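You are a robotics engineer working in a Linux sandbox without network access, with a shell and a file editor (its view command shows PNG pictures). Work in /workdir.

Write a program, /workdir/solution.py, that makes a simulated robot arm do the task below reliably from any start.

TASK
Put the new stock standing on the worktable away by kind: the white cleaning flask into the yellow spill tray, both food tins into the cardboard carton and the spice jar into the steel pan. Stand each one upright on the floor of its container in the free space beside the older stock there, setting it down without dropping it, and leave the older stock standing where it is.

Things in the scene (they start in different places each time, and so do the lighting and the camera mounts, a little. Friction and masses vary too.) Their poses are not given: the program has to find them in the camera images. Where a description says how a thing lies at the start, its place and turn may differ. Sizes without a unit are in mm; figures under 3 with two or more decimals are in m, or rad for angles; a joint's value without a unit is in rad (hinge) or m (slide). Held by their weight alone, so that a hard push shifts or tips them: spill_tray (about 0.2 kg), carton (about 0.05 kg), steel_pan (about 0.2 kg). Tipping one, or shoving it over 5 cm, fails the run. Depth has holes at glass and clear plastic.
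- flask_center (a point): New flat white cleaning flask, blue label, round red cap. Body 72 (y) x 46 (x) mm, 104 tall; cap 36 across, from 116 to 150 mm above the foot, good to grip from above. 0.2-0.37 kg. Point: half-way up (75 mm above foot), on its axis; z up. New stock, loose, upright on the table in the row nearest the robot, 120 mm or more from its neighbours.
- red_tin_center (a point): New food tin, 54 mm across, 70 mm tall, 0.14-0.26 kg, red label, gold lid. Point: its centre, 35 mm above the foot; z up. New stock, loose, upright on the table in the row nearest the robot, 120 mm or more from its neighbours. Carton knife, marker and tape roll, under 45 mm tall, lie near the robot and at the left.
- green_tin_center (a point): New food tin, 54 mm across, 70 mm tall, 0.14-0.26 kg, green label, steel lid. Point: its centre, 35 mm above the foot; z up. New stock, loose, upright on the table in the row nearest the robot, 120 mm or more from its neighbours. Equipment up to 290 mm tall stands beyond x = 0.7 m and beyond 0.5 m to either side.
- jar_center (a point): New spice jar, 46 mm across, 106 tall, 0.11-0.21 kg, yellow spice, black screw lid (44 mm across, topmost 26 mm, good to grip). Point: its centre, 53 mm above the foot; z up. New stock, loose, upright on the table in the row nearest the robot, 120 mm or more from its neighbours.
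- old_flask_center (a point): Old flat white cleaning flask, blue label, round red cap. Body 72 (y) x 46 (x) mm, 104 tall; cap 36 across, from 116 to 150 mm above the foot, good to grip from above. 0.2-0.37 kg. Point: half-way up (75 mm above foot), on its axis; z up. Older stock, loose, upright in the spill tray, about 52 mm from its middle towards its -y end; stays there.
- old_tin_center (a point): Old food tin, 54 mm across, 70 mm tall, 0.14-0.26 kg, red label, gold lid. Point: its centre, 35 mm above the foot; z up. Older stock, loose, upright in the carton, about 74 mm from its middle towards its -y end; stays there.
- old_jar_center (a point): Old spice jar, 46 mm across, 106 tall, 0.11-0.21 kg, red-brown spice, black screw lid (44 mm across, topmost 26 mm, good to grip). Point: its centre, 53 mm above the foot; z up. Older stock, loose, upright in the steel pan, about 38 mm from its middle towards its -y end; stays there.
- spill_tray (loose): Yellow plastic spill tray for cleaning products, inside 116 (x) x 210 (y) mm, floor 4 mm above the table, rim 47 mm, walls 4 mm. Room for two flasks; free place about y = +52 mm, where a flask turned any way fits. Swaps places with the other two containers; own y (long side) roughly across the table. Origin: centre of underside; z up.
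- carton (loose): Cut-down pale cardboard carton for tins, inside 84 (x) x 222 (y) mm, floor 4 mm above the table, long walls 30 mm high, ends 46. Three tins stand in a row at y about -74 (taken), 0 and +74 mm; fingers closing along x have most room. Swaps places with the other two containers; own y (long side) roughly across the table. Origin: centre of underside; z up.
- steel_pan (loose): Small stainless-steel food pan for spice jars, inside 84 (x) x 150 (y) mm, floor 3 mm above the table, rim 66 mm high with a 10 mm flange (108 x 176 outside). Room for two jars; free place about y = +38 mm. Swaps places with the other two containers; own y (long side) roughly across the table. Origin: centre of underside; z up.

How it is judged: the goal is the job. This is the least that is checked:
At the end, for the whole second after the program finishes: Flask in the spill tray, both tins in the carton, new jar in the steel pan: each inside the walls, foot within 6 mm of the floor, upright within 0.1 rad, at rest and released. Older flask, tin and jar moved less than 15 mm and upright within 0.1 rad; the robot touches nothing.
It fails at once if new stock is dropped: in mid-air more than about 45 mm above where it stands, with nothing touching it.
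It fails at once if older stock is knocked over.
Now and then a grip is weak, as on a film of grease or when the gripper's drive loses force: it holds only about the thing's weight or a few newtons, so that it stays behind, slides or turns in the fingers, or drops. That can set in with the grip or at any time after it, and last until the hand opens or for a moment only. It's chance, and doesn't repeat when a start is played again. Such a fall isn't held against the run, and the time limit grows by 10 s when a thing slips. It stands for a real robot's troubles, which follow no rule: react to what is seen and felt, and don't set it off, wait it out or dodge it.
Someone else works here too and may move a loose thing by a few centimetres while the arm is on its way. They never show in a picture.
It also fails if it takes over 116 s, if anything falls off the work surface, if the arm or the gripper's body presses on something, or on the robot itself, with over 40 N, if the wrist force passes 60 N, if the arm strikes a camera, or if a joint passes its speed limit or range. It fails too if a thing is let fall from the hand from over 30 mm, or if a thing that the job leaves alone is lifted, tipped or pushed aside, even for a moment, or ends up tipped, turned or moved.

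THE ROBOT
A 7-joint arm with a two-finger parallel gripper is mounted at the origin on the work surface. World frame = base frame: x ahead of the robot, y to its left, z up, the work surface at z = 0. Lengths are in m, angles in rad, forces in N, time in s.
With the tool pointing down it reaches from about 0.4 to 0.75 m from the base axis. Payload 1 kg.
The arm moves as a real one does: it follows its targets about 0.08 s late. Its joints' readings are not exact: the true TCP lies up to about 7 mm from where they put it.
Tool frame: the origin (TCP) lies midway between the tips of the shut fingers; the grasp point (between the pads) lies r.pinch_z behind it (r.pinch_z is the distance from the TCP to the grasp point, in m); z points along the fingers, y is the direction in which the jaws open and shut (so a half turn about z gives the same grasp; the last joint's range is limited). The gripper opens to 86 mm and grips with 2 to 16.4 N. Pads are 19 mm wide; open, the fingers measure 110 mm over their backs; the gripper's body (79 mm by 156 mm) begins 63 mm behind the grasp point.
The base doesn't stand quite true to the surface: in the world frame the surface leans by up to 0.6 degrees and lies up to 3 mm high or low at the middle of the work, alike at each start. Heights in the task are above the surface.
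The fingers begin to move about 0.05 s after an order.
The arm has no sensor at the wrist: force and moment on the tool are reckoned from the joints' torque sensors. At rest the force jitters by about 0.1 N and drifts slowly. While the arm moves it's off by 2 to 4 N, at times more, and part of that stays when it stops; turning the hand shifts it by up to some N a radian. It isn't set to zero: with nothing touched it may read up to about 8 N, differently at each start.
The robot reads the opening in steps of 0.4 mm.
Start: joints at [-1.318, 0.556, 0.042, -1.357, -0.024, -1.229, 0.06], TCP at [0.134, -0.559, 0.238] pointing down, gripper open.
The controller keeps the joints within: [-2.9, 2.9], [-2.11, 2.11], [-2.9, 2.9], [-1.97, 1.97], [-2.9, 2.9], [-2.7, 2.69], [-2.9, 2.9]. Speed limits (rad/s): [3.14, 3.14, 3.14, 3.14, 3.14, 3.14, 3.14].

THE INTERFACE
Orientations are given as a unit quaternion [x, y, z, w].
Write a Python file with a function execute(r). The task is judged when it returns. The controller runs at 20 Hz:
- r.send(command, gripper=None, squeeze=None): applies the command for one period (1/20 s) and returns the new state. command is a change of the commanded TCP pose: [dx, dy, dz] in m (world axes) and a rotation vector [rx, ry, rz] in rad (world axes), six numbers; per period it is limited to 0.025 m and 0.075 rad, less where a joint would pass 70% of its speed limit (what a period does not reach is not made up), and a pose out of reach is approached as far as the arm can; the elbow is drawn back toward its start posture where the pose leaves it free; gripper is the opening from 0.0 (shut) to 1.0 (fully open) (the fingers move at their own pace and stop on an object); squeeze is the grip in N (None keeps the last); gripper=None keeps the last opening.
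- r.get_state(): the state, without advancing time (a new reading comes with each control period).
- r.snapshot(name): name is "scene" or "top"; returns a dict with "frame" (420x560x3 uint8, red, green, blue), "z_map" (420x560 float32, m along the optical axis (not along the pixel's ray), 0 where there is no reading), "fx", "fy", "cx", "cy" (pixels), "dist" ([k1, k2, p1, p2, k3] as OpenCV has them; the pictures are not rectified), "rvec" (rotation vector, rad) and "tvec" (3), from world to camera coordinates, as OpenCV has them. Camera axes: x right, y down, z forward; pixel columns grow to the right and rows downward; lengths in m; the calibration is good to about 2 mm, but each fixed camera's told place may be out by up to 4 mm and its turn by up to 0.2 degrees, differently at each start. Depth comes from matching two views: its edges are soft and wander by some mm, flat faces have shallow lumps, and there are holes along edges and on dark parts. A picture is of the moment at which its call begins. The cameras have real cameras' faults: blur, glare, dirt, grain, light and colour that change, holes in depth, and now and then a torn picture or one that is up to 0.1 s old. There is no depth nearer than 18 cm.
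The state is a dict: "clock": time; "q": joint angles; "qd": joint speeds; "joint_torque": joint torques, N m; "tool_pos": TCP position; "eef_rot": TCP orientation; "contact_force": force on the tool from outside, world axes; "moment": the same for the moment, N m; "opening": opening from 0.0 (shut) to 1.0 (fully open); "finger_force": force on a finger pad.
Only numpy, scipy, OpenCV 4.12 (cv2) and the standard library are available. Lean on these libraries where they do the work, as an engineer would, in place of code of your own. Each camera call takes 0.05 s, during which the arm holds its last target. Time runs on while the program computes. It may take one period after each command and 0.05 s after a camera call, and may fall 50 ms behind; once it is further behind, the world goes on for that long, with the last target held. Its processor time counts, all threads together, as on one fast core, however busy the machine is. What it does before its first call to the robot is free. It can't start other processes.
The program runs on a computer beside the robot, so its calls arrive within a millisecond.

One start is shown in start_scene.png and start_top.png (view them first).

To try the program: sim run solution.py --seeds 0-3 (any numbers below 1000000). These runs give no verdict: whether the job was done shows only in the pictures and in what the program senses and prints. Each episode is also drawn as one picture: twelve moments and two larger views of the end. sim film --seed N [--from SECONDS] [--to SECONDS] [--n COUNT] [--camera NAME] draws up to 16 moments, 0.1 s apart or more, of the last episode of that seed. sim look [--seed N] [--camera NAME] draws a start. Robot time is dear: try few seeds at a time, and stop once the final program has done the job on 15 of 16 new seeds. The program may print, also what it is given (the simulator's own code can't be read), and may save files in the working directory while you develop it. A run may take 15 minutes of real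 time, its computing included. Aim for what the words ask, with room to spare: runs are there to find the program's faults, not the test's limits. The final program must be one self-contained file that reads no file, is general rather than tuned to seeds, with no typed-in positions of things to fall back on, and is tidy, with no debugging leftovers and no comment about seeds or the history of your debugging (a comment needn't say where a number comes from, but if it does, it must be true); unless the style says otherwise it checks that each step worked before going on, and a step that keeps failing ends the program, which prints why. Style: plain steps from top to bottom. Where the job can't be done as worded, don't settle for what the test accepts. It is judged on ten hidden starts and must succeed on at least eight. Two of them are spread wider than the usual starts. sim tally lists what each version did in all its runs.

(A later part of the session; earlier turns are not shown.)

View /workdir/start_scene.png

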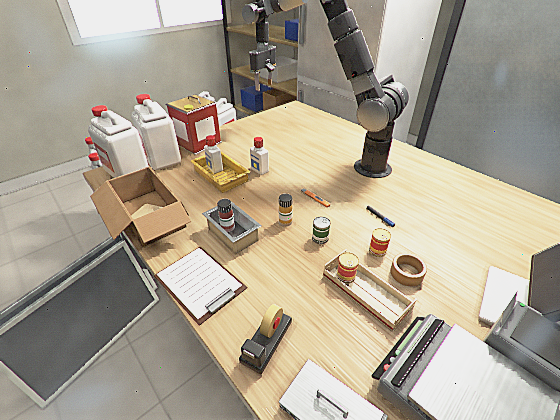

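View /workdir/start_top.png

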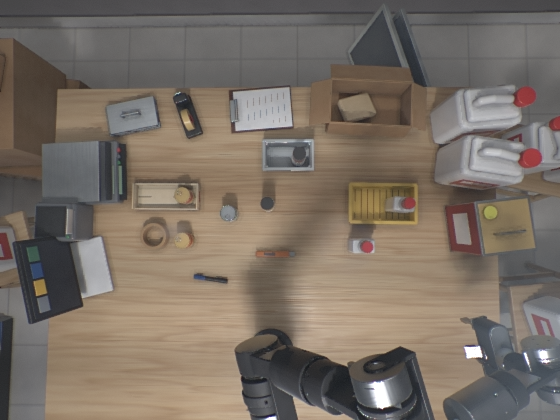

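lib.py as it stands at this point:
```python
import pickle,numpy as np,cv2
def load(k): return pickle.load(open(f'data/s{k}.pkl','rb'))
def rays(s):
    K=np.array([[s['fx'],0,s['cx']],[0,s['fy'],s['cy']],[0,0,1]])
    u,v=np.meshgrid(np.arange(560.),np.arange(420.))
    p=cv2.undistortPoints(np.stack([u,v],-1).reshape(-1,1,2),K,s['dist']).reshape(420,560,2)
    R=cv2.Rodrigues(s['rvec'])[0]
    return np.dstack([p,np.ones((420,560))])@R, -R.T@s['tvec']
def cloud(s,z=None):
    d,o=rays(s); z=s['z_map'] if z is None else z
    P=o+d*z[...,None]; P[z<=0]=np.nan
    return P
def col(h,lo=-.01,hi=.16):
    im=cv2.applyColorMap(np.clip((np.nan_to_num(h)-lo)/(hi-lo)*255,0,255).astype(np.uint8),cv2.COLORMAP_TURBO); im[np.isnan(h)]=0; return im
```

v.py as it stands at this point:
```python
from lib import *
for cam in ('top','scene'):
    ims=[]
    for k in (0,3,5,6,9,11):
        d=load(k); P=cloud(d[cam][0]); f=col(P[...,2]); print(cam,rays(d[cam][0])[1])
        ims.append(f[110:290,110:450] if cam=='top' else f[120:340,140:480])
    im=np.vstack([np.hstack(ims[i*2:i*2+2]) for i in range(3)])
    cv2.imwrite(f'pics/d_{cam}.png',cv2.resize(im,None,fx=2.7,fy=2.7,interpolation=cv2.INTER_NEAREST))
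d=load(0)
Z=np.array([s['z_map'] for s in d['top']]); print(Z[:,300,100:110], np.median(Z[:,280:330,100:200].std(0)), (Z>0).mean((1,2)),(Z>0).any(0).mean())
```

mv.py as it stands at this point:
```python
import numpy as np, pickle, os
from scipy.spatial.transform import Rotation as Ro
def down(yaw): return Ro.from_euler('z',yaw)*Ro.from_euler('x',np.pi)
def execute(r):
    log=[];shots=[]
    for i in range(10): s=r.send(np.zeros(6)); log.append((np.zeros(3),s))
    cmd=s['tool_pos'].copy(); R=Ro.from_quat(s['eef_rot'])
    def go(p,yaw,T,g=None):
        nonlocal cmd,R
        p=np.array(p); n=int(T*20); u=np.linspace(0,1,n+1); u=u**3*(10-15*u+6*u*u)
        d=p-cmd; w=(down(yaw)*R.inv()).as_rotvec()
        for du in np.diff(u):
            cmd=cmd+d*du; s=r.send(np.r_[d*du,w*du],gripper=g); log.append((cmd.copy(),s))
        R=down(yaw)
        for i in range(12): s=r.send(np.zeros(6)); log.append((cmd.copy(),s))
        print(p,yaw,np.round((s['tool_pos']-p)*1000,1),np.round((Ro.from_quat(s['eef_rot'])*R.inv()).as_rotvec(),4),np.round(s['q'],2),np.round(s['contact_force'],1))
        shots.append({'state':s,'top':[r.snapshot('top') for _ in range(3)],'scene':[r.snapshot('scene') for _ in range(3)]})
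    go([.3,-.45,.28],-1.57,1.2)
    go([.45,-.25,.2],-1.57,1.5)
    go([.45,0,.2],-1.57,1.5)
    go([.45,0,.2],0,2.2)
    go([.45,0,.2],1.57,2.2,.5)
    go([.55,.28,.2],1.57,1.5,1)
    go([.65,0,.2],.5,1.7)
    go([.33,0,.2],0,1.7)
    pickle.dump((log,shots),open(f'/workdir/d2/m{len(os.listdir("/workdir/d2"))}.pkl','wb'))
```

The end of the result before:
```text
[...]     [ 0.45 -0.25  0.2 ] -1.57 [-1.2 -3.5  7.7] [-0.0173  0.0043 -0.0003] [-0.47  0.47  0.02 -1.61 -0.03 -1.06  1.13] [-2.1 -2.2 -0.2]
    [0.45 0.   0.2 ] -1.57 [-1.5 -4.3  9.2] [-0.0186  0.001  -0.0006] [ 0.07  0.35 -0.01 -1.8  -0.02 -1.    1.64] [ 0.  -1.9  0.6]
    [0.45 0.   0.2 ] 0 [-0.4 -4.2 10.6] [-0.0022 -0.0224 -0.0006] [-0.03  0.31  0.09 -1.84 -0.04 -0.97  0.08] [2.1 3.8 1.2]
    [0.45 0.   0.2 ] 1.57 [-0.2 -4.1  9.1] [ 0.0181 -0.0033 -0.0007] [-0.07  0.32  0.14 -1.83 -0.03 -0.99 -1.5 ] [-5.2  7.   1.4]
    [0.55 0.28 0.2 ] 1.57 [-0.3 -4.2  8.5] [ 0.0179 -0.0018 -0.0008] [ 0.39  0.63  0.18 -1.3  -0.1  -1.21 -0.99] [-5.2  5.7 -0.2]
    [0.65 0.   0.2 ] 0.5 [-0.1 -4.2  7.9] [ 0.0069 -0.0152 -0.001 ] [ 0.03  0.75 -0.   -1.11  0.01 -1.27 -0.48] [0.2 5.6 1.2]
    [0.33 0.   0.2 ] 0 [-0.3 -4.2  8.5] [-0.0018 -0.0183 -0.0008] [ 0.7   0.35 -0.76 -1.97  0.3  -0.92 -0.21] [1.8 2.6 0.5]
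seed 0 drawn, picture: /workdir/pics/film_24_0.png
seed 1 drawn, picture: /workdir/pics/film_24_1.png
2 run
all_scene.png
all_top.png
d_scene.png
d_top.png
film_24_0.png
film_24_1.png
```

```bash
cd /workdir; ls -la d2; rm d2/*; python3 - <<'E'
s=open('mv.py').read()
s=s.replace("""    pickle.dump((log,shots),open(f'/workdir/d2/m{len(os.listdir("/workdir/d2"))}.pkl','wb'))""","""    k=len([f for f in os.listdir('/workdir/d2') if f.startswith('log')])
    pickle.dump(log,open(f'/workdir/d2/log{k}.pkl','wb'))
    for i,x in enumerate(shots): pickle.dump(x,open(f'/workdir/d2/m{k}_{i}.pkl','wb'))""")
s=s.replace("    for i in range(10): s=r.send(np.zeros(6)); log.append((np.zeros(3),s))\n    cmd=s['tool_pos'].copy(); R=Ro.from_quat(s['eef_rot'])","    for i in range(4): s=r.send(np.zeros(6)); log.append((np.zeros(3),s))\n    cmd=s['tool_pos'].copy(); R=Ro.from_quat(s['eef_rot'])")
s=s.replace("        R=down(yaw)\n","        R=down(yaw)\n").replace("        shots.append(","        if not shots: cmd=s['tool_pos'].copy(); R=Ro.from_quat(s['eef_rot'])\n        shots.append(")
s=s.replace("    go([.33,0,.2],0,1.7)\n","    go([.4,0.1,.2],-.5,1.7)\n")
open('mv.py','w').write(s)
E
sim run mv.py --seeds 0,3
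```

View /workdir/pics/film_24_0.png

```text
total 131080
drwxr-xr-x 2 agent agent     4096 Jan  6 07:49 .
drwxr-xr-x 5 agent agent     4096 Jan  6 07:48 ..
-rw-r--r-- 1 agent agent 67108864 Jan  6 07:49 m0.pkl
-rw-r--r-- 1 agent agent 67108864 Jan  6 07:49 m1.pkl
seed 0: ran (22.2 s)
  peaks (forces smoothed over 0.04 s; joint_speed as a share of its limit): {'wrist_N': 1.78, 'joint_speed': 0.41}
  printed:
    [ 0.3  -0.45  0.28] -1.57 [-0.6 -4.7  9.3] [-0.0201  0.0027 -0.001 ] [-0.95  0.45  0.02 -1.38 -0.02 -1.29  0.64] [ 3.5  1.2 -2.4]
    [ 0.45 -0.25  0.2 ] -1.57 [-0.7  0.9 -0.7] [0.0012 0.0016 0.0002] [-0.47  0.47  0.02 -1.62 -0.01 -1.05  1.12] [ 2.4  0.8 -1.9]
    [0.45 0.   0.2 ] -1.57 [-1.3 -0.1  0.7] [-0.0006 -0.0006  0.0001] [ 0.06  0.35 -0.01 -1.81  0.   -0.97  1.62] [ 1.8  1.5 -1.7]
    [0.45 0.   0.2 ] 0 [ 0.1 -0.   2.3] [-0.0001 -0.0047  0.0002] [-0.03  0.33  0.1  -1.84 -0.04 -0.97  0.1 ] [-7.4 -4.2 -0.7]
    [0.45 0.   0.2 ] 1.57 [0.5 0.  1.9] [-0.     -0.004   0.0001] [-0.05  0.32  0.14 -1.85 -0.05 -0.97 -1.46] [ -2.7 -12.4  -1.1]
    [0.55 0.28 0.2 ] 1.57 [ 0.1 -0.   0.2] [ 0.      0.0003 -0.0001] [ 0.41  0.65  0.18 -1.3  -0.12 -1.21 -0.98] [ -4.3 -13.4  -1.6]
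    [0.65 0.   0.2 ] 0.5 [ 0.2 -0.  -0.6] [ 0.0002  0.0017 -0.0002] [ 0.04  0.76 -0.   -1.1   0.   -1.28 -0.46] [-8.2 -6.5 -1.7]
    [0.4 0.1 0.2] -0.5 [0.5 0.2 0.9] [ 0.001  -0.0022  0.0003] [ 0.56  0.38 -0.33 -1.83  0.15 -0.96  0.66] [-3.6 -0.  -1. ]
seed 3: ran (22.2 s)
  peaks (forces smoothed over 0.04 s; joint_speed as a share of its limit): {'wrist_N': 1.78, 'joint_speed': 0.41}; upsets: ['flask was moved 25 mm at 5.8 s']
  printed:
    [ 0.3  -0.45  0.28] -1.57 [-0.5 -4.7  9.3] [-0.0202  0.0026 -0.001 ] [-0.95  0.45  0.02 -1.38 -0.02 -1.29  0.64] [ 0.2 -1.5  0.6]
    [ 0.45 -0.25  0.2 ] -1.57 [-0.7  0.8 -0.7] [0.0012 0.0017 0.0001] [-0.47  0.47  0.02 -1.62 -0.01 -1.05  1.12] [-0.2 -0.3  1.8]
    [0.45 0.   0.2 ] -1.57 [-1.4 -0.2  0.7] [-0.0006 -0.0006  0.    ] [ 0.06  0.35 -0.01 -1.81  0.   -0.97  1.62] [0.4 0.3 2.3]
    [0.45 0.   0.2 ] 0 [ 0.  -0.1  2.2] [-0.0001 -0.0046  0.0001] [-0.03  0.33  0.1  -1.84 -0.04 -0.97  0.1 ] [-1.7 -0.2  1.4]
    [0.45 0.   0.2 ] 1.57 [0.5 0.  1.9] [ 0.     -0.0041  0.0001] [-0.05  0.32  0.14 -1.85 -0.05 -0.97 -1.46] [-2.5 -1.8  0.1]
    [0.55 0.28 0.2 ] 1.57 [ 0.  -0.   0.2] [ 0.      0.0002 -0.0001] [ 0.41  0.65  0.18 -1.3  -0.12 -1.21 -0.98] [-2.  -3.   0.8]
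    [0.65 0.   0.2 ] 0.5 [ 0.2 -0.1 -0.6] [ 0.0002  0.0017 -0.0003] [ 0.04  0.76 -0.   -1.1   0.   -1.28 -0.46] [-1.2  0.4  1.1]
    [0.4 0.1 0.2] -0.5 [0.5 0.2 0.9] [ 0.001  -0.0022  0.0002] [ 0.56  0.38 -0.33 -1.83  0.15 -0.96  0.66] [-0.7  0.5  1. ]
seed 0 drawn, picture: /workdir/pics/film_26_0.png
seed 3 drawn, picture: /workdir/pics/film_26_3.png
2 run
```

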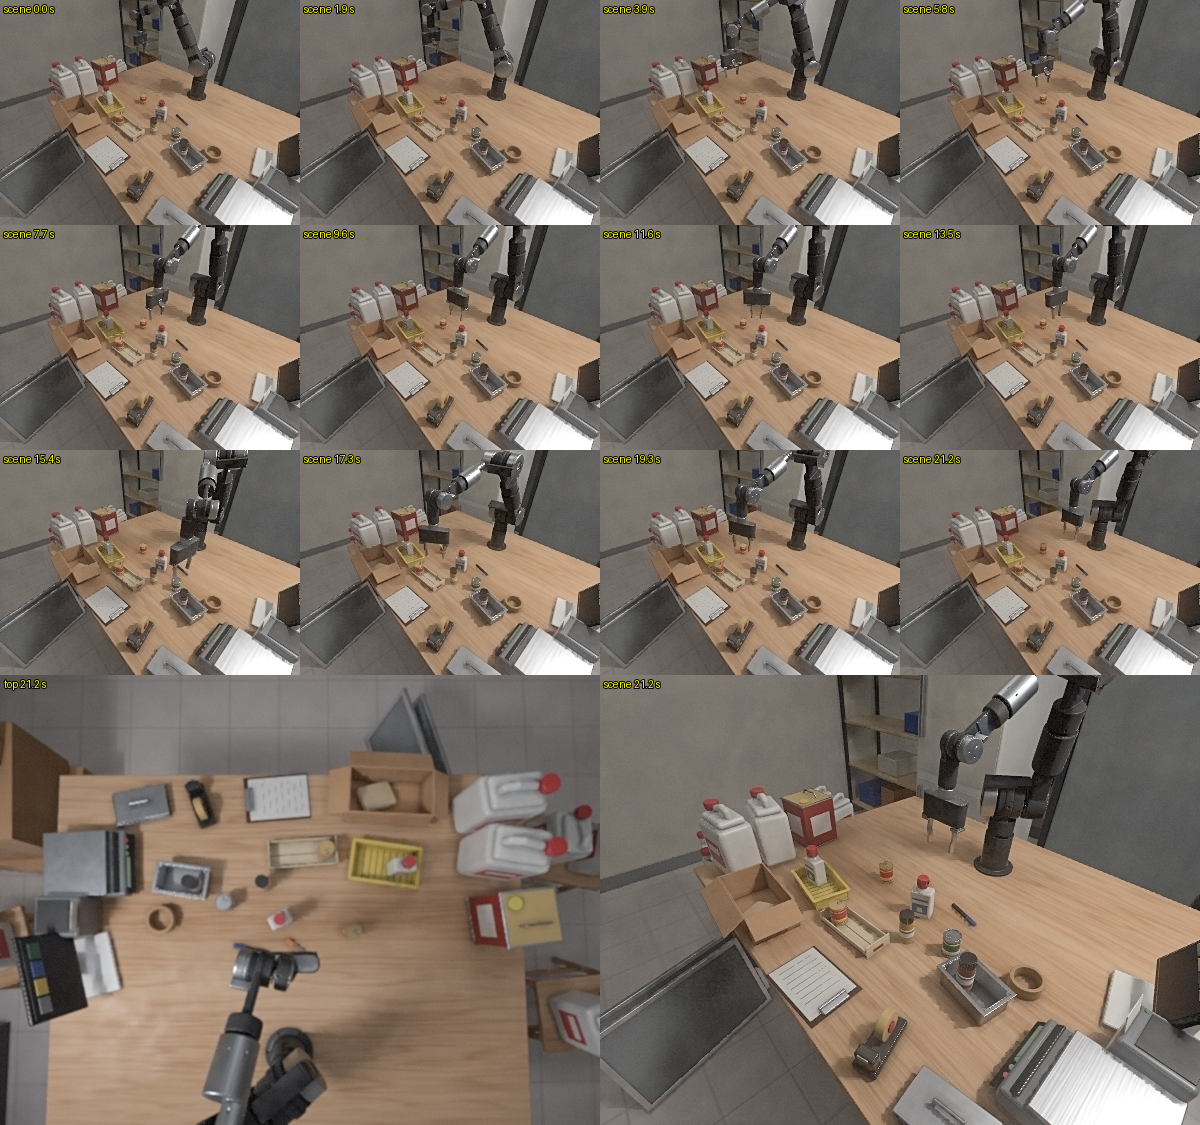

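```bash
cd /workdir; cat > v.py <<'E'
from lib import *
from scipy.spatial.transform import Rotation as Ro
rows=[]
for k in (0,1):
  ims=[];ims2=[];ims3=[];ims4=[]
  for i in range(1,8):
    d=pickle.load(open(f'd2/m{k}_{i}.pkl','rb')); st=d['state']
    s=d['scene'][0]; K=np.array([[s['fx'],0,s['cx']],[0,s['fy'],s['cy']],[0,0,1]])
    u,v=cv2.projectPoints((st['tool_pos']+[0,0,.07])[None],s['rvec'],s['tvec'],K,s['dist'])[0].ravel().astype(int)
    f=cv2.copyMakeBorder(s['frame'][:,:,::-1],60,60,60,60,0)[v+10:v+110,u+15:u+105]
    ims.append(cv2.resize(f,(270,300),interpolation=cv2.INTER_CUBIC))
    views=[np.zeros((300,270,3),np.uint8) for _ in range(3)]
    for cam,c in (('scene',(0,255,0)),('top',(0,0,255))):
      for s in d[cam]:
        P=cloud(s).reshape(-1,3); P=P[np.isfinite(P[:,0])]
        T=(P-st['tool_pos'])@Ro.from_quat(st['eef_rot']).as_matrix()
        T=T[(abs(T[:,0])<.09)&(abs(T[:,1])<.09)&(T[:,2]<.01)&(T[:,2]>-.19)]*1500
        for im,(a,b,o) in zip(views,((0,2,285),(1,2,285),(1,0,150))):
            TT=T if b==2 else T[(T[:,2]<-100)&(T[:,2]>-230)]
            im[np.clip(TT[:,b]+o,0,299).astype(int),np.clip(TT[:,a]+135,0,269).astype(int)]=c
    cv2.rectangle(views[0],(135-59,285-112),(135+59,0),(255,128,0));cv2.rectangle(views[1],(135-117,285-112),(135+117,0),(255,128,0));cv2.rectangle(views[2],(135-117,150-59),(135+117,150+59),(255,128,0))
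    for im in views[:2]: cv2.drawMarker(im,(135,285),(255,255,255))
    ims2.append(views[0]);ims3.append(views[1]);ims4.append(views[2])
  cv2.imwrite(f'pics/g{k}.png',np.vstack([np.hstack(x) for x in (ims,ims2,ims3,ims4)]))
for cam in ('top','scene'):
  for k in range(12):
    d=load(k); out=[]
    for s in d[cam][:3]:
        P=cloud(s).reshape(-1,3); P=P[(abs(P[:,2])<.025)&(P[:,0]>.1)&(P[:,0]<.7)&(abs(P[:,1])<.45)]
        m=np.ones(len(P),bool);A=np.c_[P[:,0]-.5,P[:,1],np.ones(len(P))]
        for _ in range(4):
            c=np.linalg.lstsq(A[m],P[m,2],rcond=None)[0]; e=P[:,2]-A@c; m=abs(e)<.007
        out.append(np.round(c*1000,1))
    print(cam,k,*out,round(e[m].std()*1000,1))
E
python3 v.py
```

View /workdir/pics/g0.png

View /workdir/pics/g1.png

```text
top 0 [8.1 5.4 1.5] [8.3 5.3 1.6] [8.8 5.1 1.7] 3.2
top 1 [7.3 7.8 2.1] [7.3 7.9 2.2] [7.9 7.6 2.1] 3.2
top 2 [6.6 3.6 1.8] [7.8 3.9 2. ] [7.3 4.3 1.9] 3.2
top 3 [10.7  4.5  6.5] [9.7 4.2 6.5] [10.9  4.2  6.5] 3.2
top 4 [8.4 4.8 1.2] [8.8 4.7 1.2] [8.7 5.  1.3] 3.2
top 5 [8.  1.5 1. ] [9.  2.  1.3] [8.4 1.8 1. ] 3.2
top 6 [8.9 4.7 5.3] [8.6 5.  5.4] [8.6 5.1 5.3] 3.2
top 7 [10.2  2.9  0.3] [9.9 3.  0.2] [10.   2.7  0.2] 3.2
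top 8 [8.1 0.6 1.4] [7.9 0.1 1.4] [8.1 0.5 1.5] 3.2
top 9 [9.3 3.8 5.3] [9.1 3.8 5.3] [9.5 3.8 5.4] 3.2
top 10 [7.5 6.  2.5] [7.3 6.  2.5] [6.7 6.2 2.5] 3.2
top 11 [6.1 3.2 8.1] [5.4 3.5 7.9] [5.7 3.4 8. ] 3.2
scene 0 [4.4 5.9 6.5] [4.6 5.8 6.5] [4.9 5.6 6.6] 2.5
scene 1 [ 9.2  6.1 -3.3] [ 8.9  6.  -3.2] [ 8.8  6.  -3.2] 2.4
scene 2 [7.1 6.3 6.7] [7.5 6.4 6.9] [7.3 6.5 6.8] 2.6
scene 3 [ 7.1  8.5 -2.2] [ 7.4  8.6 -2.2] [ 7.4  8.4 -2.2] 2.5
scene 4 [6.1 3.3 7.1] [6.  3.3 7. ] [5.8 3.2 6.9] 2.5
scene 5 [8.7 2.4 3.4] [8.8 2.7 3.4] [9.2 2.7 3.3] 2.5
scene 6 [9.5 2.2 3.3] [9.3 2.1 3.2] [8.7 2.5 3.2] 2.5
scene 7 [4.6 4.5 2.7] [4.7 4.4 2.7] [4.7 4.6 2.7] 2.4
scene 8 [8.7 3.3 3.7] [8.7 3.7 3.7] [9.  4.  3.6] 2.5
scene 9 [10.3  5.6  3. ] [9.5 5.8 2.9] [9.7 5.9 2.9] 2.5
scene 10 [10.2  3.8  4. ] [10.1  3.6  3.9] [9.7 4.1 3.9] 2.5
scene 11 [5.6 3.9 3.5] [5.4 3.4 3.4] [5.2 3.4 3.5] 2.5
```

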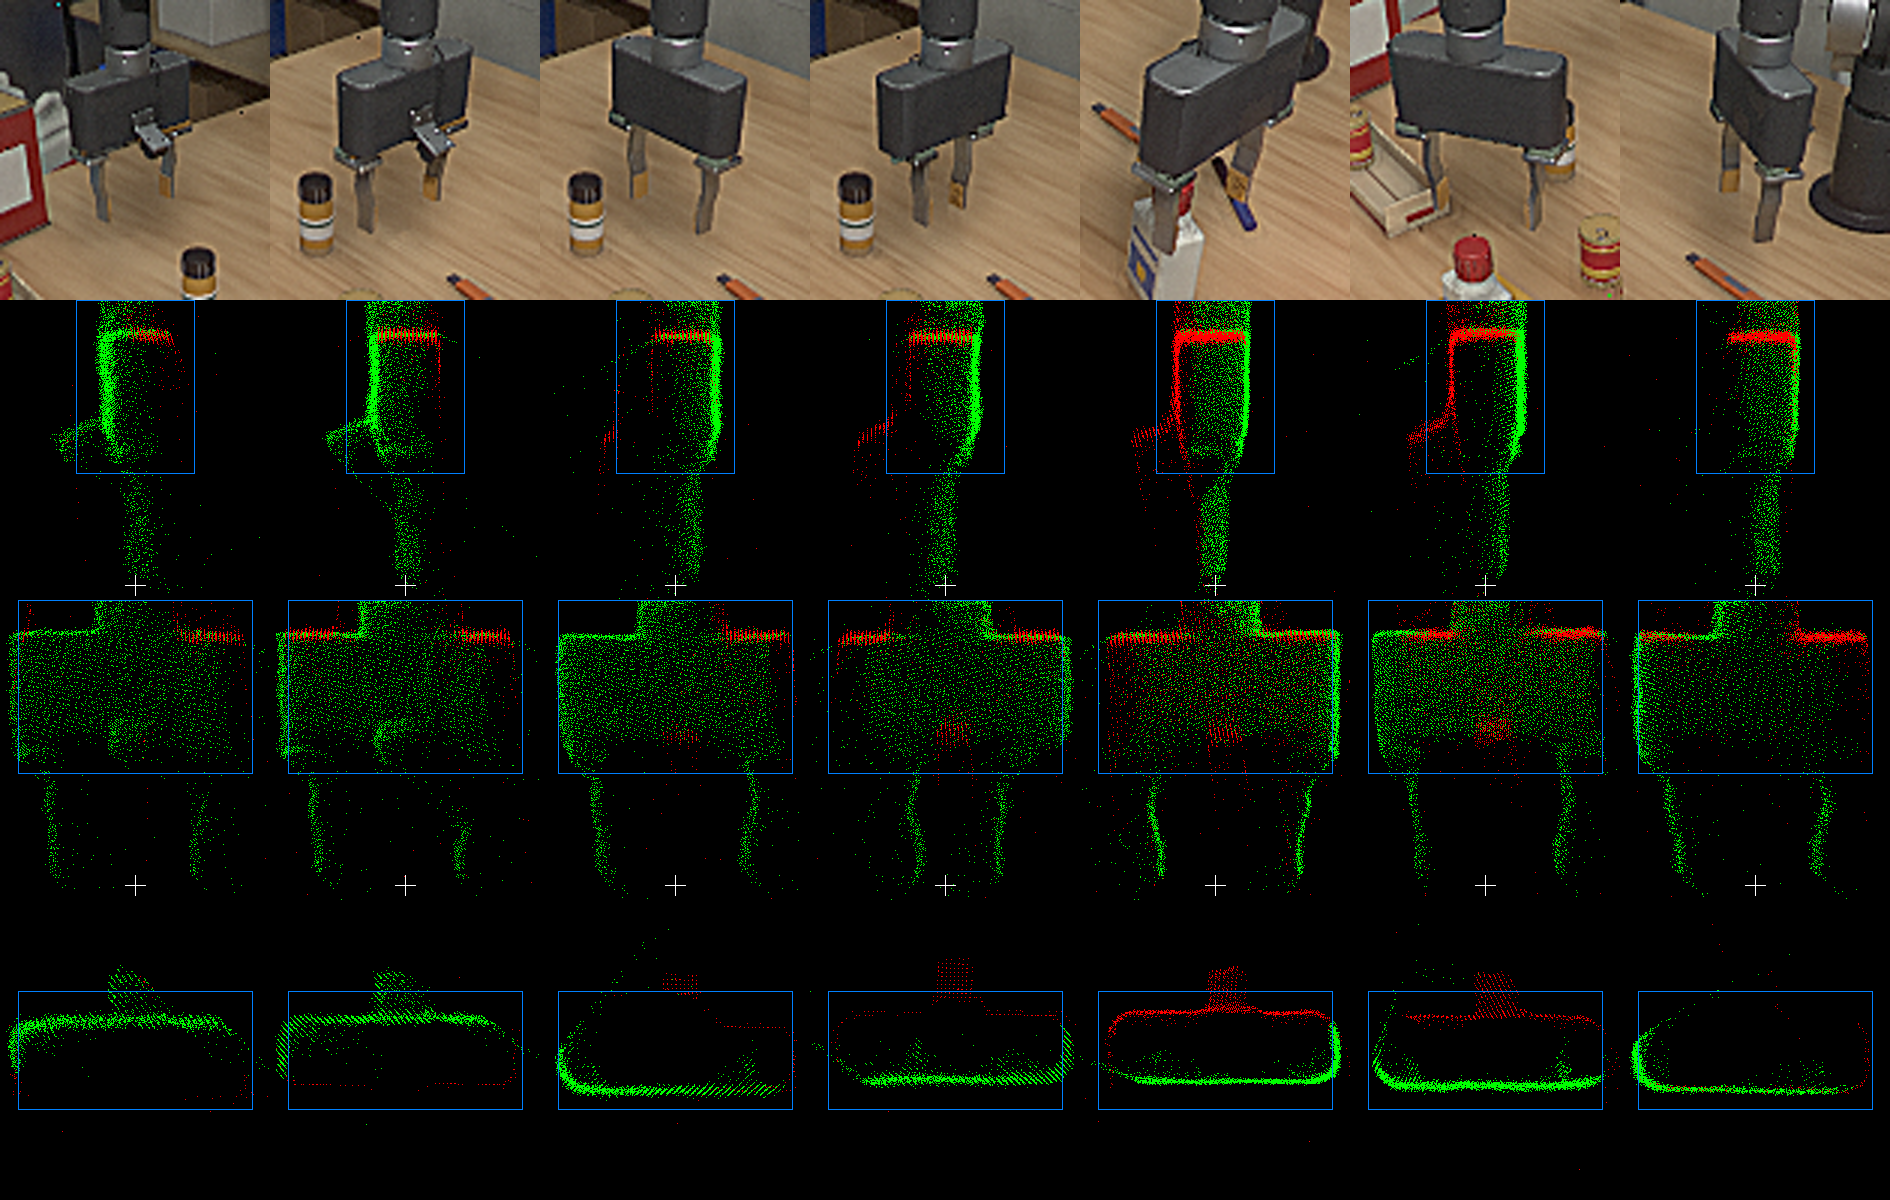

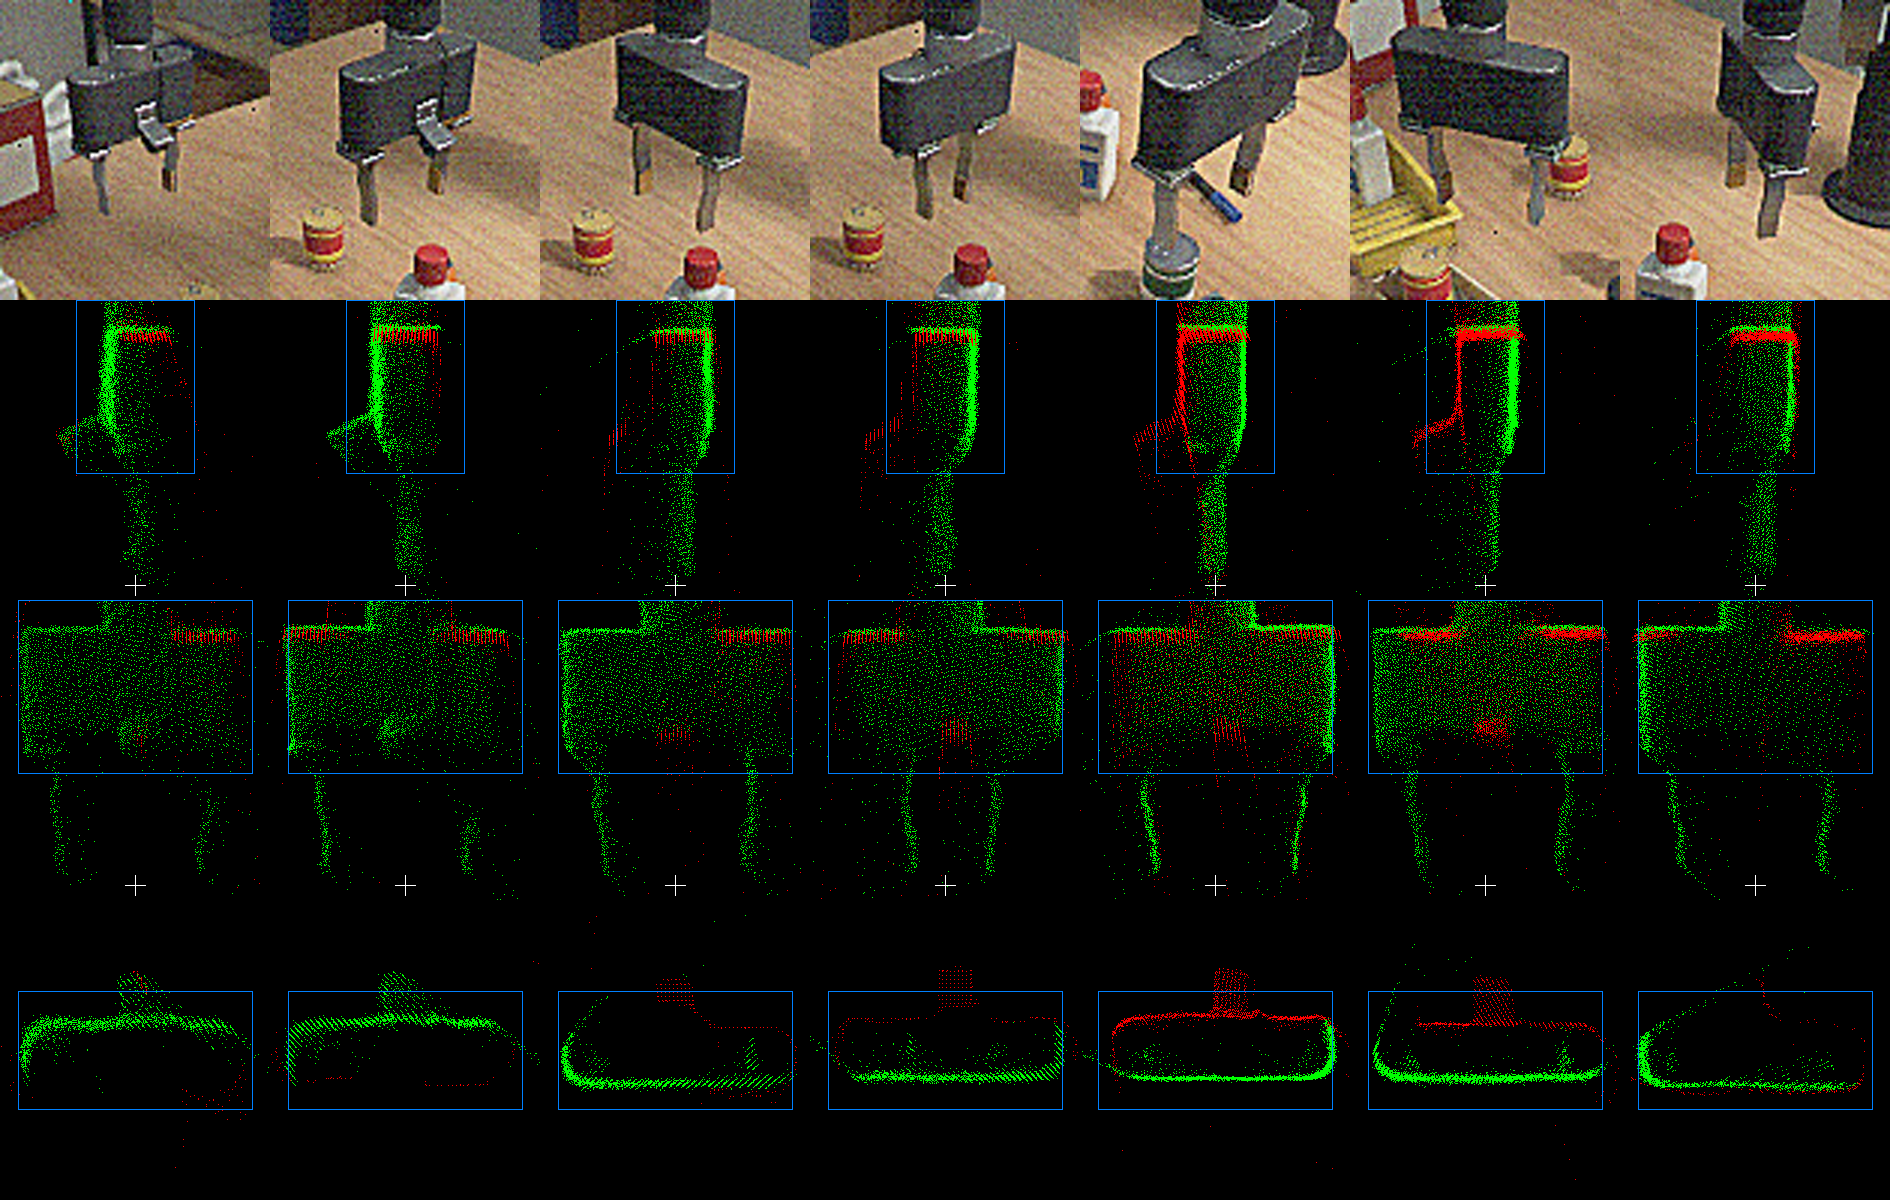

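```bash
cd /workdir; cat > p1.py <<'E'
from lib import *
import time
from scipy.spatial.transform import Rotation as Ro
CELL=.003; X0,Y0=.2,-.51; NX,NY=180,340
class Cam:
    def __init__(s,shots):
        sh=shots[0]; s.K=np.array([[sh['fx'],0,sh['cx']],[0,sh['fy'],sh['cy']],[0,0,1]]); s.dist=sh['dist']
        d,o=rays(sh); s.R=cv2.Rodrigues(sh['rvec'])[0].T; s.d=d@s.R; s.o=o
        s.set(shots)
        P=s.P.reshape(-1,3); P=P[(abs(P[:,2])<.025)&(P[:,0]>.2)&(P[:,0]<.7)&(abs(P[:,1])<.45)]
        m=np.ones(len(P),bool);A=np.c_[P[:,0]-.5,P[:,1],np.ones(len(P))]
        for t in (.01,.006,.004,.004,.004):
            c=np.linalg.lstsq(A[m],P[m,2],rcond=None)[0]; e=P[:,2]-A@c; m=abs(e)<t
        L=Ro.from_rotvec([-c[1],c[0],0]).as_matrix(); piv=np.array([.5,0,c[2]])
        s.R=L@s.R; s.o=L@(s.o-piv)+[.5,0,0]; s.set(shots)
    def set(s,shots):
        Z=np.array([x['z_map'] for x in shots]); n=(Z>0).sum(0)
        z=Z.sum(0)/np.maximum(n,1); z[n==0]=np.nan; s.z=z
        s.P=s.o+(s.d@s.R.T)*z[...,None]
    def slice(s,h):
        H=s.R.T@np.array([[0,CELL,X0-s.o[0]],[CELL,0,Y0-s.o[1]],[0,0,h-s.o[2]]])
        mx,my=cv2.initUndistortRectifyMap(s.K,s.dist,np.linalg.inv(H),np.eye(3),(NY,NX),cv2.CV_32FC1)
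        return cv2.remap(s.P[...,2].astype(np.float32),mx,my,cv2.INTER_NEAREST,borderValue=np.nan)
def discscore(cams,h,r):
    ev=[];
    for c in cams:
        d=c.slice(h)-h; ev.append((abs(d)<.009)*1.-(d<-.012))
    ev=np.array(ev); ev=ev.sum(0)/np.maximum(abs(ev).sum(0),1)
    g=np.arange(-15,16)*CELL; rr=np.hypot(*np.meshgrid(g,g))
    a=(rr<r)*1.; b=((rr>r+.005)&(rr<r+.014))*1.
    return cv2.filter2D(ev,-1,a/a.sum())-cv2.filter2D(np.maximum(ev,0),-1,b/b.sum())
def peaks(S,n):
    S=S.copy();out=[]
    for _ in range(n):
        i,j=np.unravel_index(S.argmax(),S.shape); out.append((X0+i*CELL,Y0+j*CELL,S[i,j])); cv2.circle(S,(int(j),int(i)),14,-9,-1)
    return np.array(out)
def rectd(x,y,hx,hy): return np.maximum(abs(x)-hx,abs(y)-hy)
def rimscore(cams,h,hx,hy,w,lo,hi):
    ev=[];kn=[]
    for c in cams:
        H=c.slice(h); k=H<hi; kn.append(k); ev.append(np.where(k,np.clip(H/lo,0,1),0))
    ev=(np.sum(ev,0)/np.maximum(np.sum(kn,0),1)).astype(np.float32)
    g=np.arange(-52,53)*CELL; y,x=np.meshgrid(g,g); best=None
    for yaw in np.arange(-.5,.51,.04):
        c,s=np.cos(yaw),np.sin(yaw); d=abs(rectd(c*x+s*y,-s*x+c*y,hx,hy))
        a=(d<w)*1.; b=((d>w+.005)&(d<w+.016))*1.
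        S=cv2.filter2D(ev,-1,a/a.sum()-b/b.sum()); p=peaks(S,1)[0]
        if best is None or p[2]>best[2]: best=np.r_[p,yaw]
    return best
if __name__=='__main__':
  np.set_printoptions(precision=3,suppress=True,linewidth=200)
  for k in range(12):
    d=load(k); cams=[Cam(d[n][:3]) for n in ('top','scene')]; print('--',k); t=time.time()
    for n,h,r,m in (('tin',.071,.027,4),('jar',.107,.022,3),('flask',.151,.018,3)):
        print(n,*[peaks(discscore(cs,h,r),m)[:,2] for cs in (cams,cams[:1],cams[1:])],peaks(discscore(cams,h,r),m)[:,:2].ravel())
    for n,a in (('tray',(.045,.063,.110,.004,.045,.06)),('pan',(.064,.048,.082,.005,.064,.08)),('carton',(.022,.0435,.1125,.003,.02,.04))):
        print(n,*[rimscore(cs,*a) for cs in (cams,cams[:1],cams[1:])])
  print(time.time()-t)
E
python3 p1.py
```

```text
-- 0
tin [0.847 0.779 0.763 0.479] [0.835 0.699 0.643 0.099] [0.923 0.904 0.877 0.506] [ 0.671 -0.123  0.497  0.213  0.401 -0.201  0.611 -0.354]
jar [0.802 0.746 0.644] [0.627 0.599 0.567] [0.938 0.825 0.798] [ 0.56   0.315  0.608 -0.348  0.56   0.087]
flask [ 0.963  0.789 -0.991] [ 0.917  0.688 -0.881] [ 0.899  0.843 -0.128] [ 0.611 -0.369  0.443  0.027  0.521  0.255]
tray [ 0.623 -0.321  0.687 -0.14 ] [ 0.626 -0.321  0.804 -0.14 ] [ 0.62  -0.321  0.57  -0.18 ]
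pan [ 0.569  0.348  0.69  -0.14 ] [ 0.572  0.351  0.787 -0.14 ] [ 0.566  0.348  0.579 -0.14 ]
carton [ 0.665 -0.048  0.546  0.06 ] [ 0.668 -0.048  0.772  0.06 ] [ 0.659 -0.048  0.576  0.06 ]
-- 1
tin [0.92  0.827 0.743 0.33 ] [0.888 0.755 0.631 0.044] [0.911 0.88  0.88  0.364] [ 0.296 -0.345  0.59  -0.384  0.533  0.315  0.701 -0.084]
jar [0.684 0.661 0.554] [0.695 0.37  0.363] [0.966 0.91  0.819] [ 0.641  0.252  0.704 -0.078  0.467  0.018]
flask [ 0.853  0.615 -1.   ] [ 0.817  0.651 -0.89 ] [ 0.945  0.923 -0.037] [ 0.698 -0.093  0.572  0.126  0.482  0.462]
tray [ 0.683 -0.039  0.58   0.14 ] [ 0.683 -0.039  0.605  0.14 ] [ 0.686 -0.042  0.464  0.1  ]
pan [0.644 0.288 0.664 0.02 ] [0.641 0.291 0.769 0.02 ] [0.647 0.285 0.595 0.02 ]
carton [ 0.593 -0.309  0.619 -0.02 ] [ 0.593 -0.309  0.696 -0.02 ] [ 0.641  0.252  0.484 -0.02 ]
-- 2
tin [0.863 0.635 0.566 0.277] [0.876 0.723 0.534 0.19 ] [0.939 0.807 0.799 0.421] [ 0.632  0.015  0.536  0.198  0.428 -0.057  0.584 -0.411]
jar [0.616 0.514 0.498] [0.768 0.522 0.475] [0.836 0.814 0.718] [ 0.581 -0.411  0.377 -0.198  0.593  0.342]
flask [ 0.746  0.453 -0.941] [ 0.78   0.596 -0.89 ] [ 0.957  0.725 -0.193] [0.587 0.321 0.455 0.21  0.488 0.237]
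tray [ 0.59   0.372  0.673 -0.14 ] [ 0.59   0.369  0.773 -0.14 ] [ 0.596  0.375  0.613 -0.14 ]
pan [ 0.578 -0.378  0.567 -0.02 ] [ 0.575 -0.381  0.803 -0.02 ] [ 0.584 -0.375  0.425 -0.02 ]
carton [ 0.635  0.093  0.722 -0.1  ] [ 0.632  0.093  0.77  -0.1  ] [ 0.635  0.096  0.634 -0.1  ]
-- 3
tin [0.787 0.639 0.631 0.399] [0.679 0.598 0.462 0.071] [0.851 0.824 0.771 0.48 ] [ 0.569 -0.18   0.5    0.045  0.389  0.288  0.446 -0.03 ]
jar [0.701 0.649 0.554] [0.542 0.527 0.492] [0.8   0.752 0.751] [ 0.521 -0.384  0.446 -0.027  0.356 -0.246]
flask [ 0.912  0.771 -0.997] [ 0.872  0.661 -0.899] [ 0.954  0.927 -0.055] [ 0.533  0.297  0.443 -0.036  0.461  0.003]
tray [ 0.536  0.351  0.73  -0.1  ] [ 0.536  0.348  0.808 -0.1  ] [ 0.533  0.354  0.578 -0.1  ]
pan [ 0.524 -0.354  0.624 -0.1  ] [ 0.524 -0.354  0.772 -0.1  ] [ 0.521 -0.354  0.46  -0.14 ]
carton [ 0.578 -0.108  0.56  -0.14 ] [ 0.581 -0.108  0.684 -0.14 ] [ 0.572 -0.108  0.571 -0.14 ]
-- 4
tin [0.811 0.594 0.566 0.266] [0.771 0.755 0.647 0.115] [0.956 0.751 0.731 0.499] [ 0.596  0.207  0.377  0.222  0.473 -0.336  0.653 -0.33 ]
jar [0.631 0.542 0.531] [0.593 0.467 0.463] [0.87  0.821 0.814] [ 0.647 -0.327  0.605 -0.003  0.464  0.204]
flask [ 0.706  0.505 -0.872] [ 0.798  0.477 -0.908] [ 0.927  0.896 -0.183] [ 0.647 -0.342  0.494 -0.06   0.674 -0.309]
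tray [ 0.647 -0.291  0.599 -0.06 ] [ 0.641 -0.294  0.792 -0.06 ] [ 0.65  -0.288  0.579 -0.06 ]
pan [ 0.611  0.03   0.639 -0.1  ] [ 0.608  0.03   0.803 -0.06 ] [ 0.614  0.033  0.497 -0.1  ]
carton [ 0.608  0.282  0.69  -0.14 ] [ 0.605  0.282  0.697 -0.14 ] [ 0.608  0.279  0.638 -0.14 ]
-- 5
tin [0.747 0.707 0.526 0.3  ] [0.715 0.574 0.518 0.032] [0.899 0.886 0.811 0.417] [ 0.557 -0.456  0.473 -0.048  0.5    0.051  0.626  0.273]
jar [0.695 0.538 0.483] [0.61  0.441 0.408] [0.966 0.853 0.846] [ 0.623  0.27   0.665 -0.009  0.506  0.189]
flask [ 0.902  0.682 -0.933] [ 0.881  0.688 -0.89 ] [ 0.958  0.927 -0.083] [ 0.662 -0.027  0.494  0.171  0.689  0.006]
tray [0.659 0.024 0.661 0.02 ] [0.659 0.021 0.761 0.02 ] [ 0.662  0.027  0.533 -0.02 ]
pan [0.617 0.312 0.718 0.02 ] [0.617 0.309 0.763 0.02 ] [0.617 0.312 0.606 0.02 ]
carton [ 0.56  -0.393  0.585 -0.1  ] [ 0.56  -0.393  0.678 -0.1  ] [ 0.563 -0.381  0.538 -0.1  ]
-- 6
tin [0.799 0.663 0.59  0.259] [0.723 0.699 0.522 0.064] [0.831 0.797 0.771 0.386] [ 0.59  -0.378  0.446 -0.252  0.485 -0.09   0.575  0.288]
jar [0.61  0.56  0.542] [0.548 0.538 0.498] [0.887 0.881 0.757] [0.629 0.054 0.302 0.288 0.527 0.141]
flask [ 0.743  0.514 -0.982] [ 0.679  0.477 -0.917] [ 0.972  0.939 -0.083] [0.572 0.27  0.302 0.303 0.605 0.3  ]
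tray [0.569 0.321 0.696 0.06 ] [0.566 0.318 0.788 0.1  ] [0.572 0.324 0.599 0.1  ]
pan [ 0.635  0.09   0.662 -0.06 ] [ 0.632  0.09   0.77  -0.06 ] [ 0.638  0.093  0.518 -0.1  ]
carton [ 0.59  -0.309  0.586 -0.02 ] [ 0.59  -0.309  0.67  -0.02 ] [ 0.593 -0.3    0.509 -0.06 ]
-- 7
tin [0.767 0.703 0.675 0.361] [0.679 0.606 0.578 0.088] [0.887 0.879 0.847 0.546] [ 0.638 -0.051  0.53  -0.06   0.461  0.057  0.473 -0.408]
jar [0.746 0.717 0.508] [0.684 0.543 0.448] [0.876 0.842 0.745] [ 0.506  0.354  0.473 -0.405  0.455 -0.138]
flask [ 0.963  0.752 -0.848] [ 1.     0.587 -0.89 ] [ 0.948  0.813 -0.055] [ 0.473 -0.42   0.518  0.183  0.491 -0.381]
tray [ 0.479 -0.372  0.646 -0.1  ] [ 0.479 -0.372  0.792 -0.1  ] [ 0.479 -0.363  0.469 -0.1  ]
pan [ 0.512  0.39   0.704 -0.06 ] [ 0.512  0.387  0.789 -0.06 ] [ 0.512  0.39   0.57  -0.06 ]
carton [0.626 0.021 0.688 0.1  ] [0.626 0.021 0.767 0.1  ] [0.623 0.021 0.553 0.1  ]
-- 8
tin [0.771 0.582 0.482 0.3  ] [0.691 0.494 0.474 0.071] [0.887 0.855 0.618 0.591] [ 0.599  0.141  0.371  0.315  0.344 -0.279  0.533 -0.423]
jar [0.681 0.65  0.455] [0.621 0.492 0.415] [0.916 0.898 0.729] [ 0.533 -0.423  0.65  -0.135  0.536 -0.03 ]
flask [ 0.651  0.468 -0.872] [ 0.899  0.385 -0.89 ] [ 0.957  0.743 -0.046] [ 0.53  -0.432  0.53  -0.045  0.563 -0.405]
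tray [ 0.527 -0.387  0.57  -0.02 ] [ 0.524 -0.387  0.747 -0.02 ] [ 0.533 -0.384  0.502 -0.06 ]
pan [ 0.647 -0.099  0.62   0.1  ] [ 0.647 -0.099  0.799  0.1  ] [ 0.653 -0.099  0.477  0.06 ]
carton [ 0.596  0.219  0.64  -0.06 ] [ 0.596  0.216  0.684 -0.06 ] [ 0.599  0.216  0.616 -0.06 ]
-- 9
tin [0.807 0.763 0.631 0.314] [0.783 0.759 0.759 0.028] [0.896 0.892 0.695 0.51 ] [ 0.68  -0.042  0.329  0.315  0.353 -0.324  0.617 -0.306]
jar [0.69  0.655 0.576] [0.549 0.531 0.391] [0.961 0.808 0.795] [ 0.611 -0.306  0.575  0.279  0.461 -0.132]
flask [ 0.857  0.811 -0.951] [ 0.89   0.844 -0.872] [ 0.939  0.927 -0.339] [ 0.542  0.114  0.614 -0.321  0.632 -0.282]
tray [ 0.605 -0.273  0.67   0.1  ] [ 0.605 -0.273  0.806  0.1  ] [ 0.605 -0.267  0.478  0.06 ]
pan [ 0.575  0.312  0.67  -0.14 ] [ 0.578  0.312  0.773 -0.14 ] [ 0.572  0.312  0.607 -0.14 ]
carton [0.674 0.027 0.616 0.1  ] [0.674 0.027 0.72  0.1  ] [0.668 0.03  0.565 0.1  ]
-- 10
tin [0.791 0.602 0.526 0.253] [0.759 0.566 0.562 0.039] [0.894 0.847 0.735 0.528] [ 0.698 -0.078  0.428 -0.12   0.467  0.003  0.677  0.204]
jar [0.65  0.592 0.34 ] [0.542 0.475 0.408] [0.949 0.813 0.722] [ 0.677  0.204  0.533 -0.309  0.485  0.21 ]
flask [ 0.875  0.609 -0.859] [ 0.807  0.734 -0.89 ] [ 0.939  0.846 -0.202] [ 0.527 -0.324  0.482  0.207  0.554 -0.291]
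tray [ 0.53  -0.276  0.657 -0.1  ] [ 0.53  -0.276  0.816 -0.1  ] [ 0.533 -0.27   0.511 -0.1  ]
pan [ 0.674  0.243  0.623 -0.06 ] [ 0.671  0.24   0.753 -0.06 ] [ 0.674  0.246  0.555 -0.06 ]
carton [ 0.686 -0.003  0.61   0.1  ] [ 0.683 -0.003  0.701  0.1  ] [ 0.668  0.21   0.538 -0.1  ]
-- 11
tin [0.795 0.679 0.602 0.229] [0.815 0.703 0.631 0.06 ] [0.863 0.768 0.751 0.389] [ 0.518 -0.39   0.473  0.342  0.383 -0.282  0.596  0.153]
jar [0.565 0.511 0.497] [0.525 0.446 0.386] [0.887 0.812 0.751] [ 0.659 -0.105  0.602  0.153  0.446  0.123]
flask [ 0.761  0.45  -0.959] [ 0.771  0.312 -0.927] [ 0.972  0.897 -0.119] [ 0.59   0.138  0.509 -0.087  0.539 -0.057]
tray [ 0.602  0.189  0.679 -0.14 ] [ 0.599  0.189  0.824 -0.14 ] [ 0.608  0.195  0.603 -0.14 ]
pan [ 0.659 -0.072  0.607 -0.02 ] [ 0.659 -0.072  0.737 -0.02 ] [ 0.665 -0.072  0.514 -0.02 ]
carton [ 0.527 -0.321  0.536 -0.1  ] [ 0.524 -0.321  0.597 -0.14 ] [ 0.527 -0.327  0.504 -0.1  ]
1.3406119346618652
```

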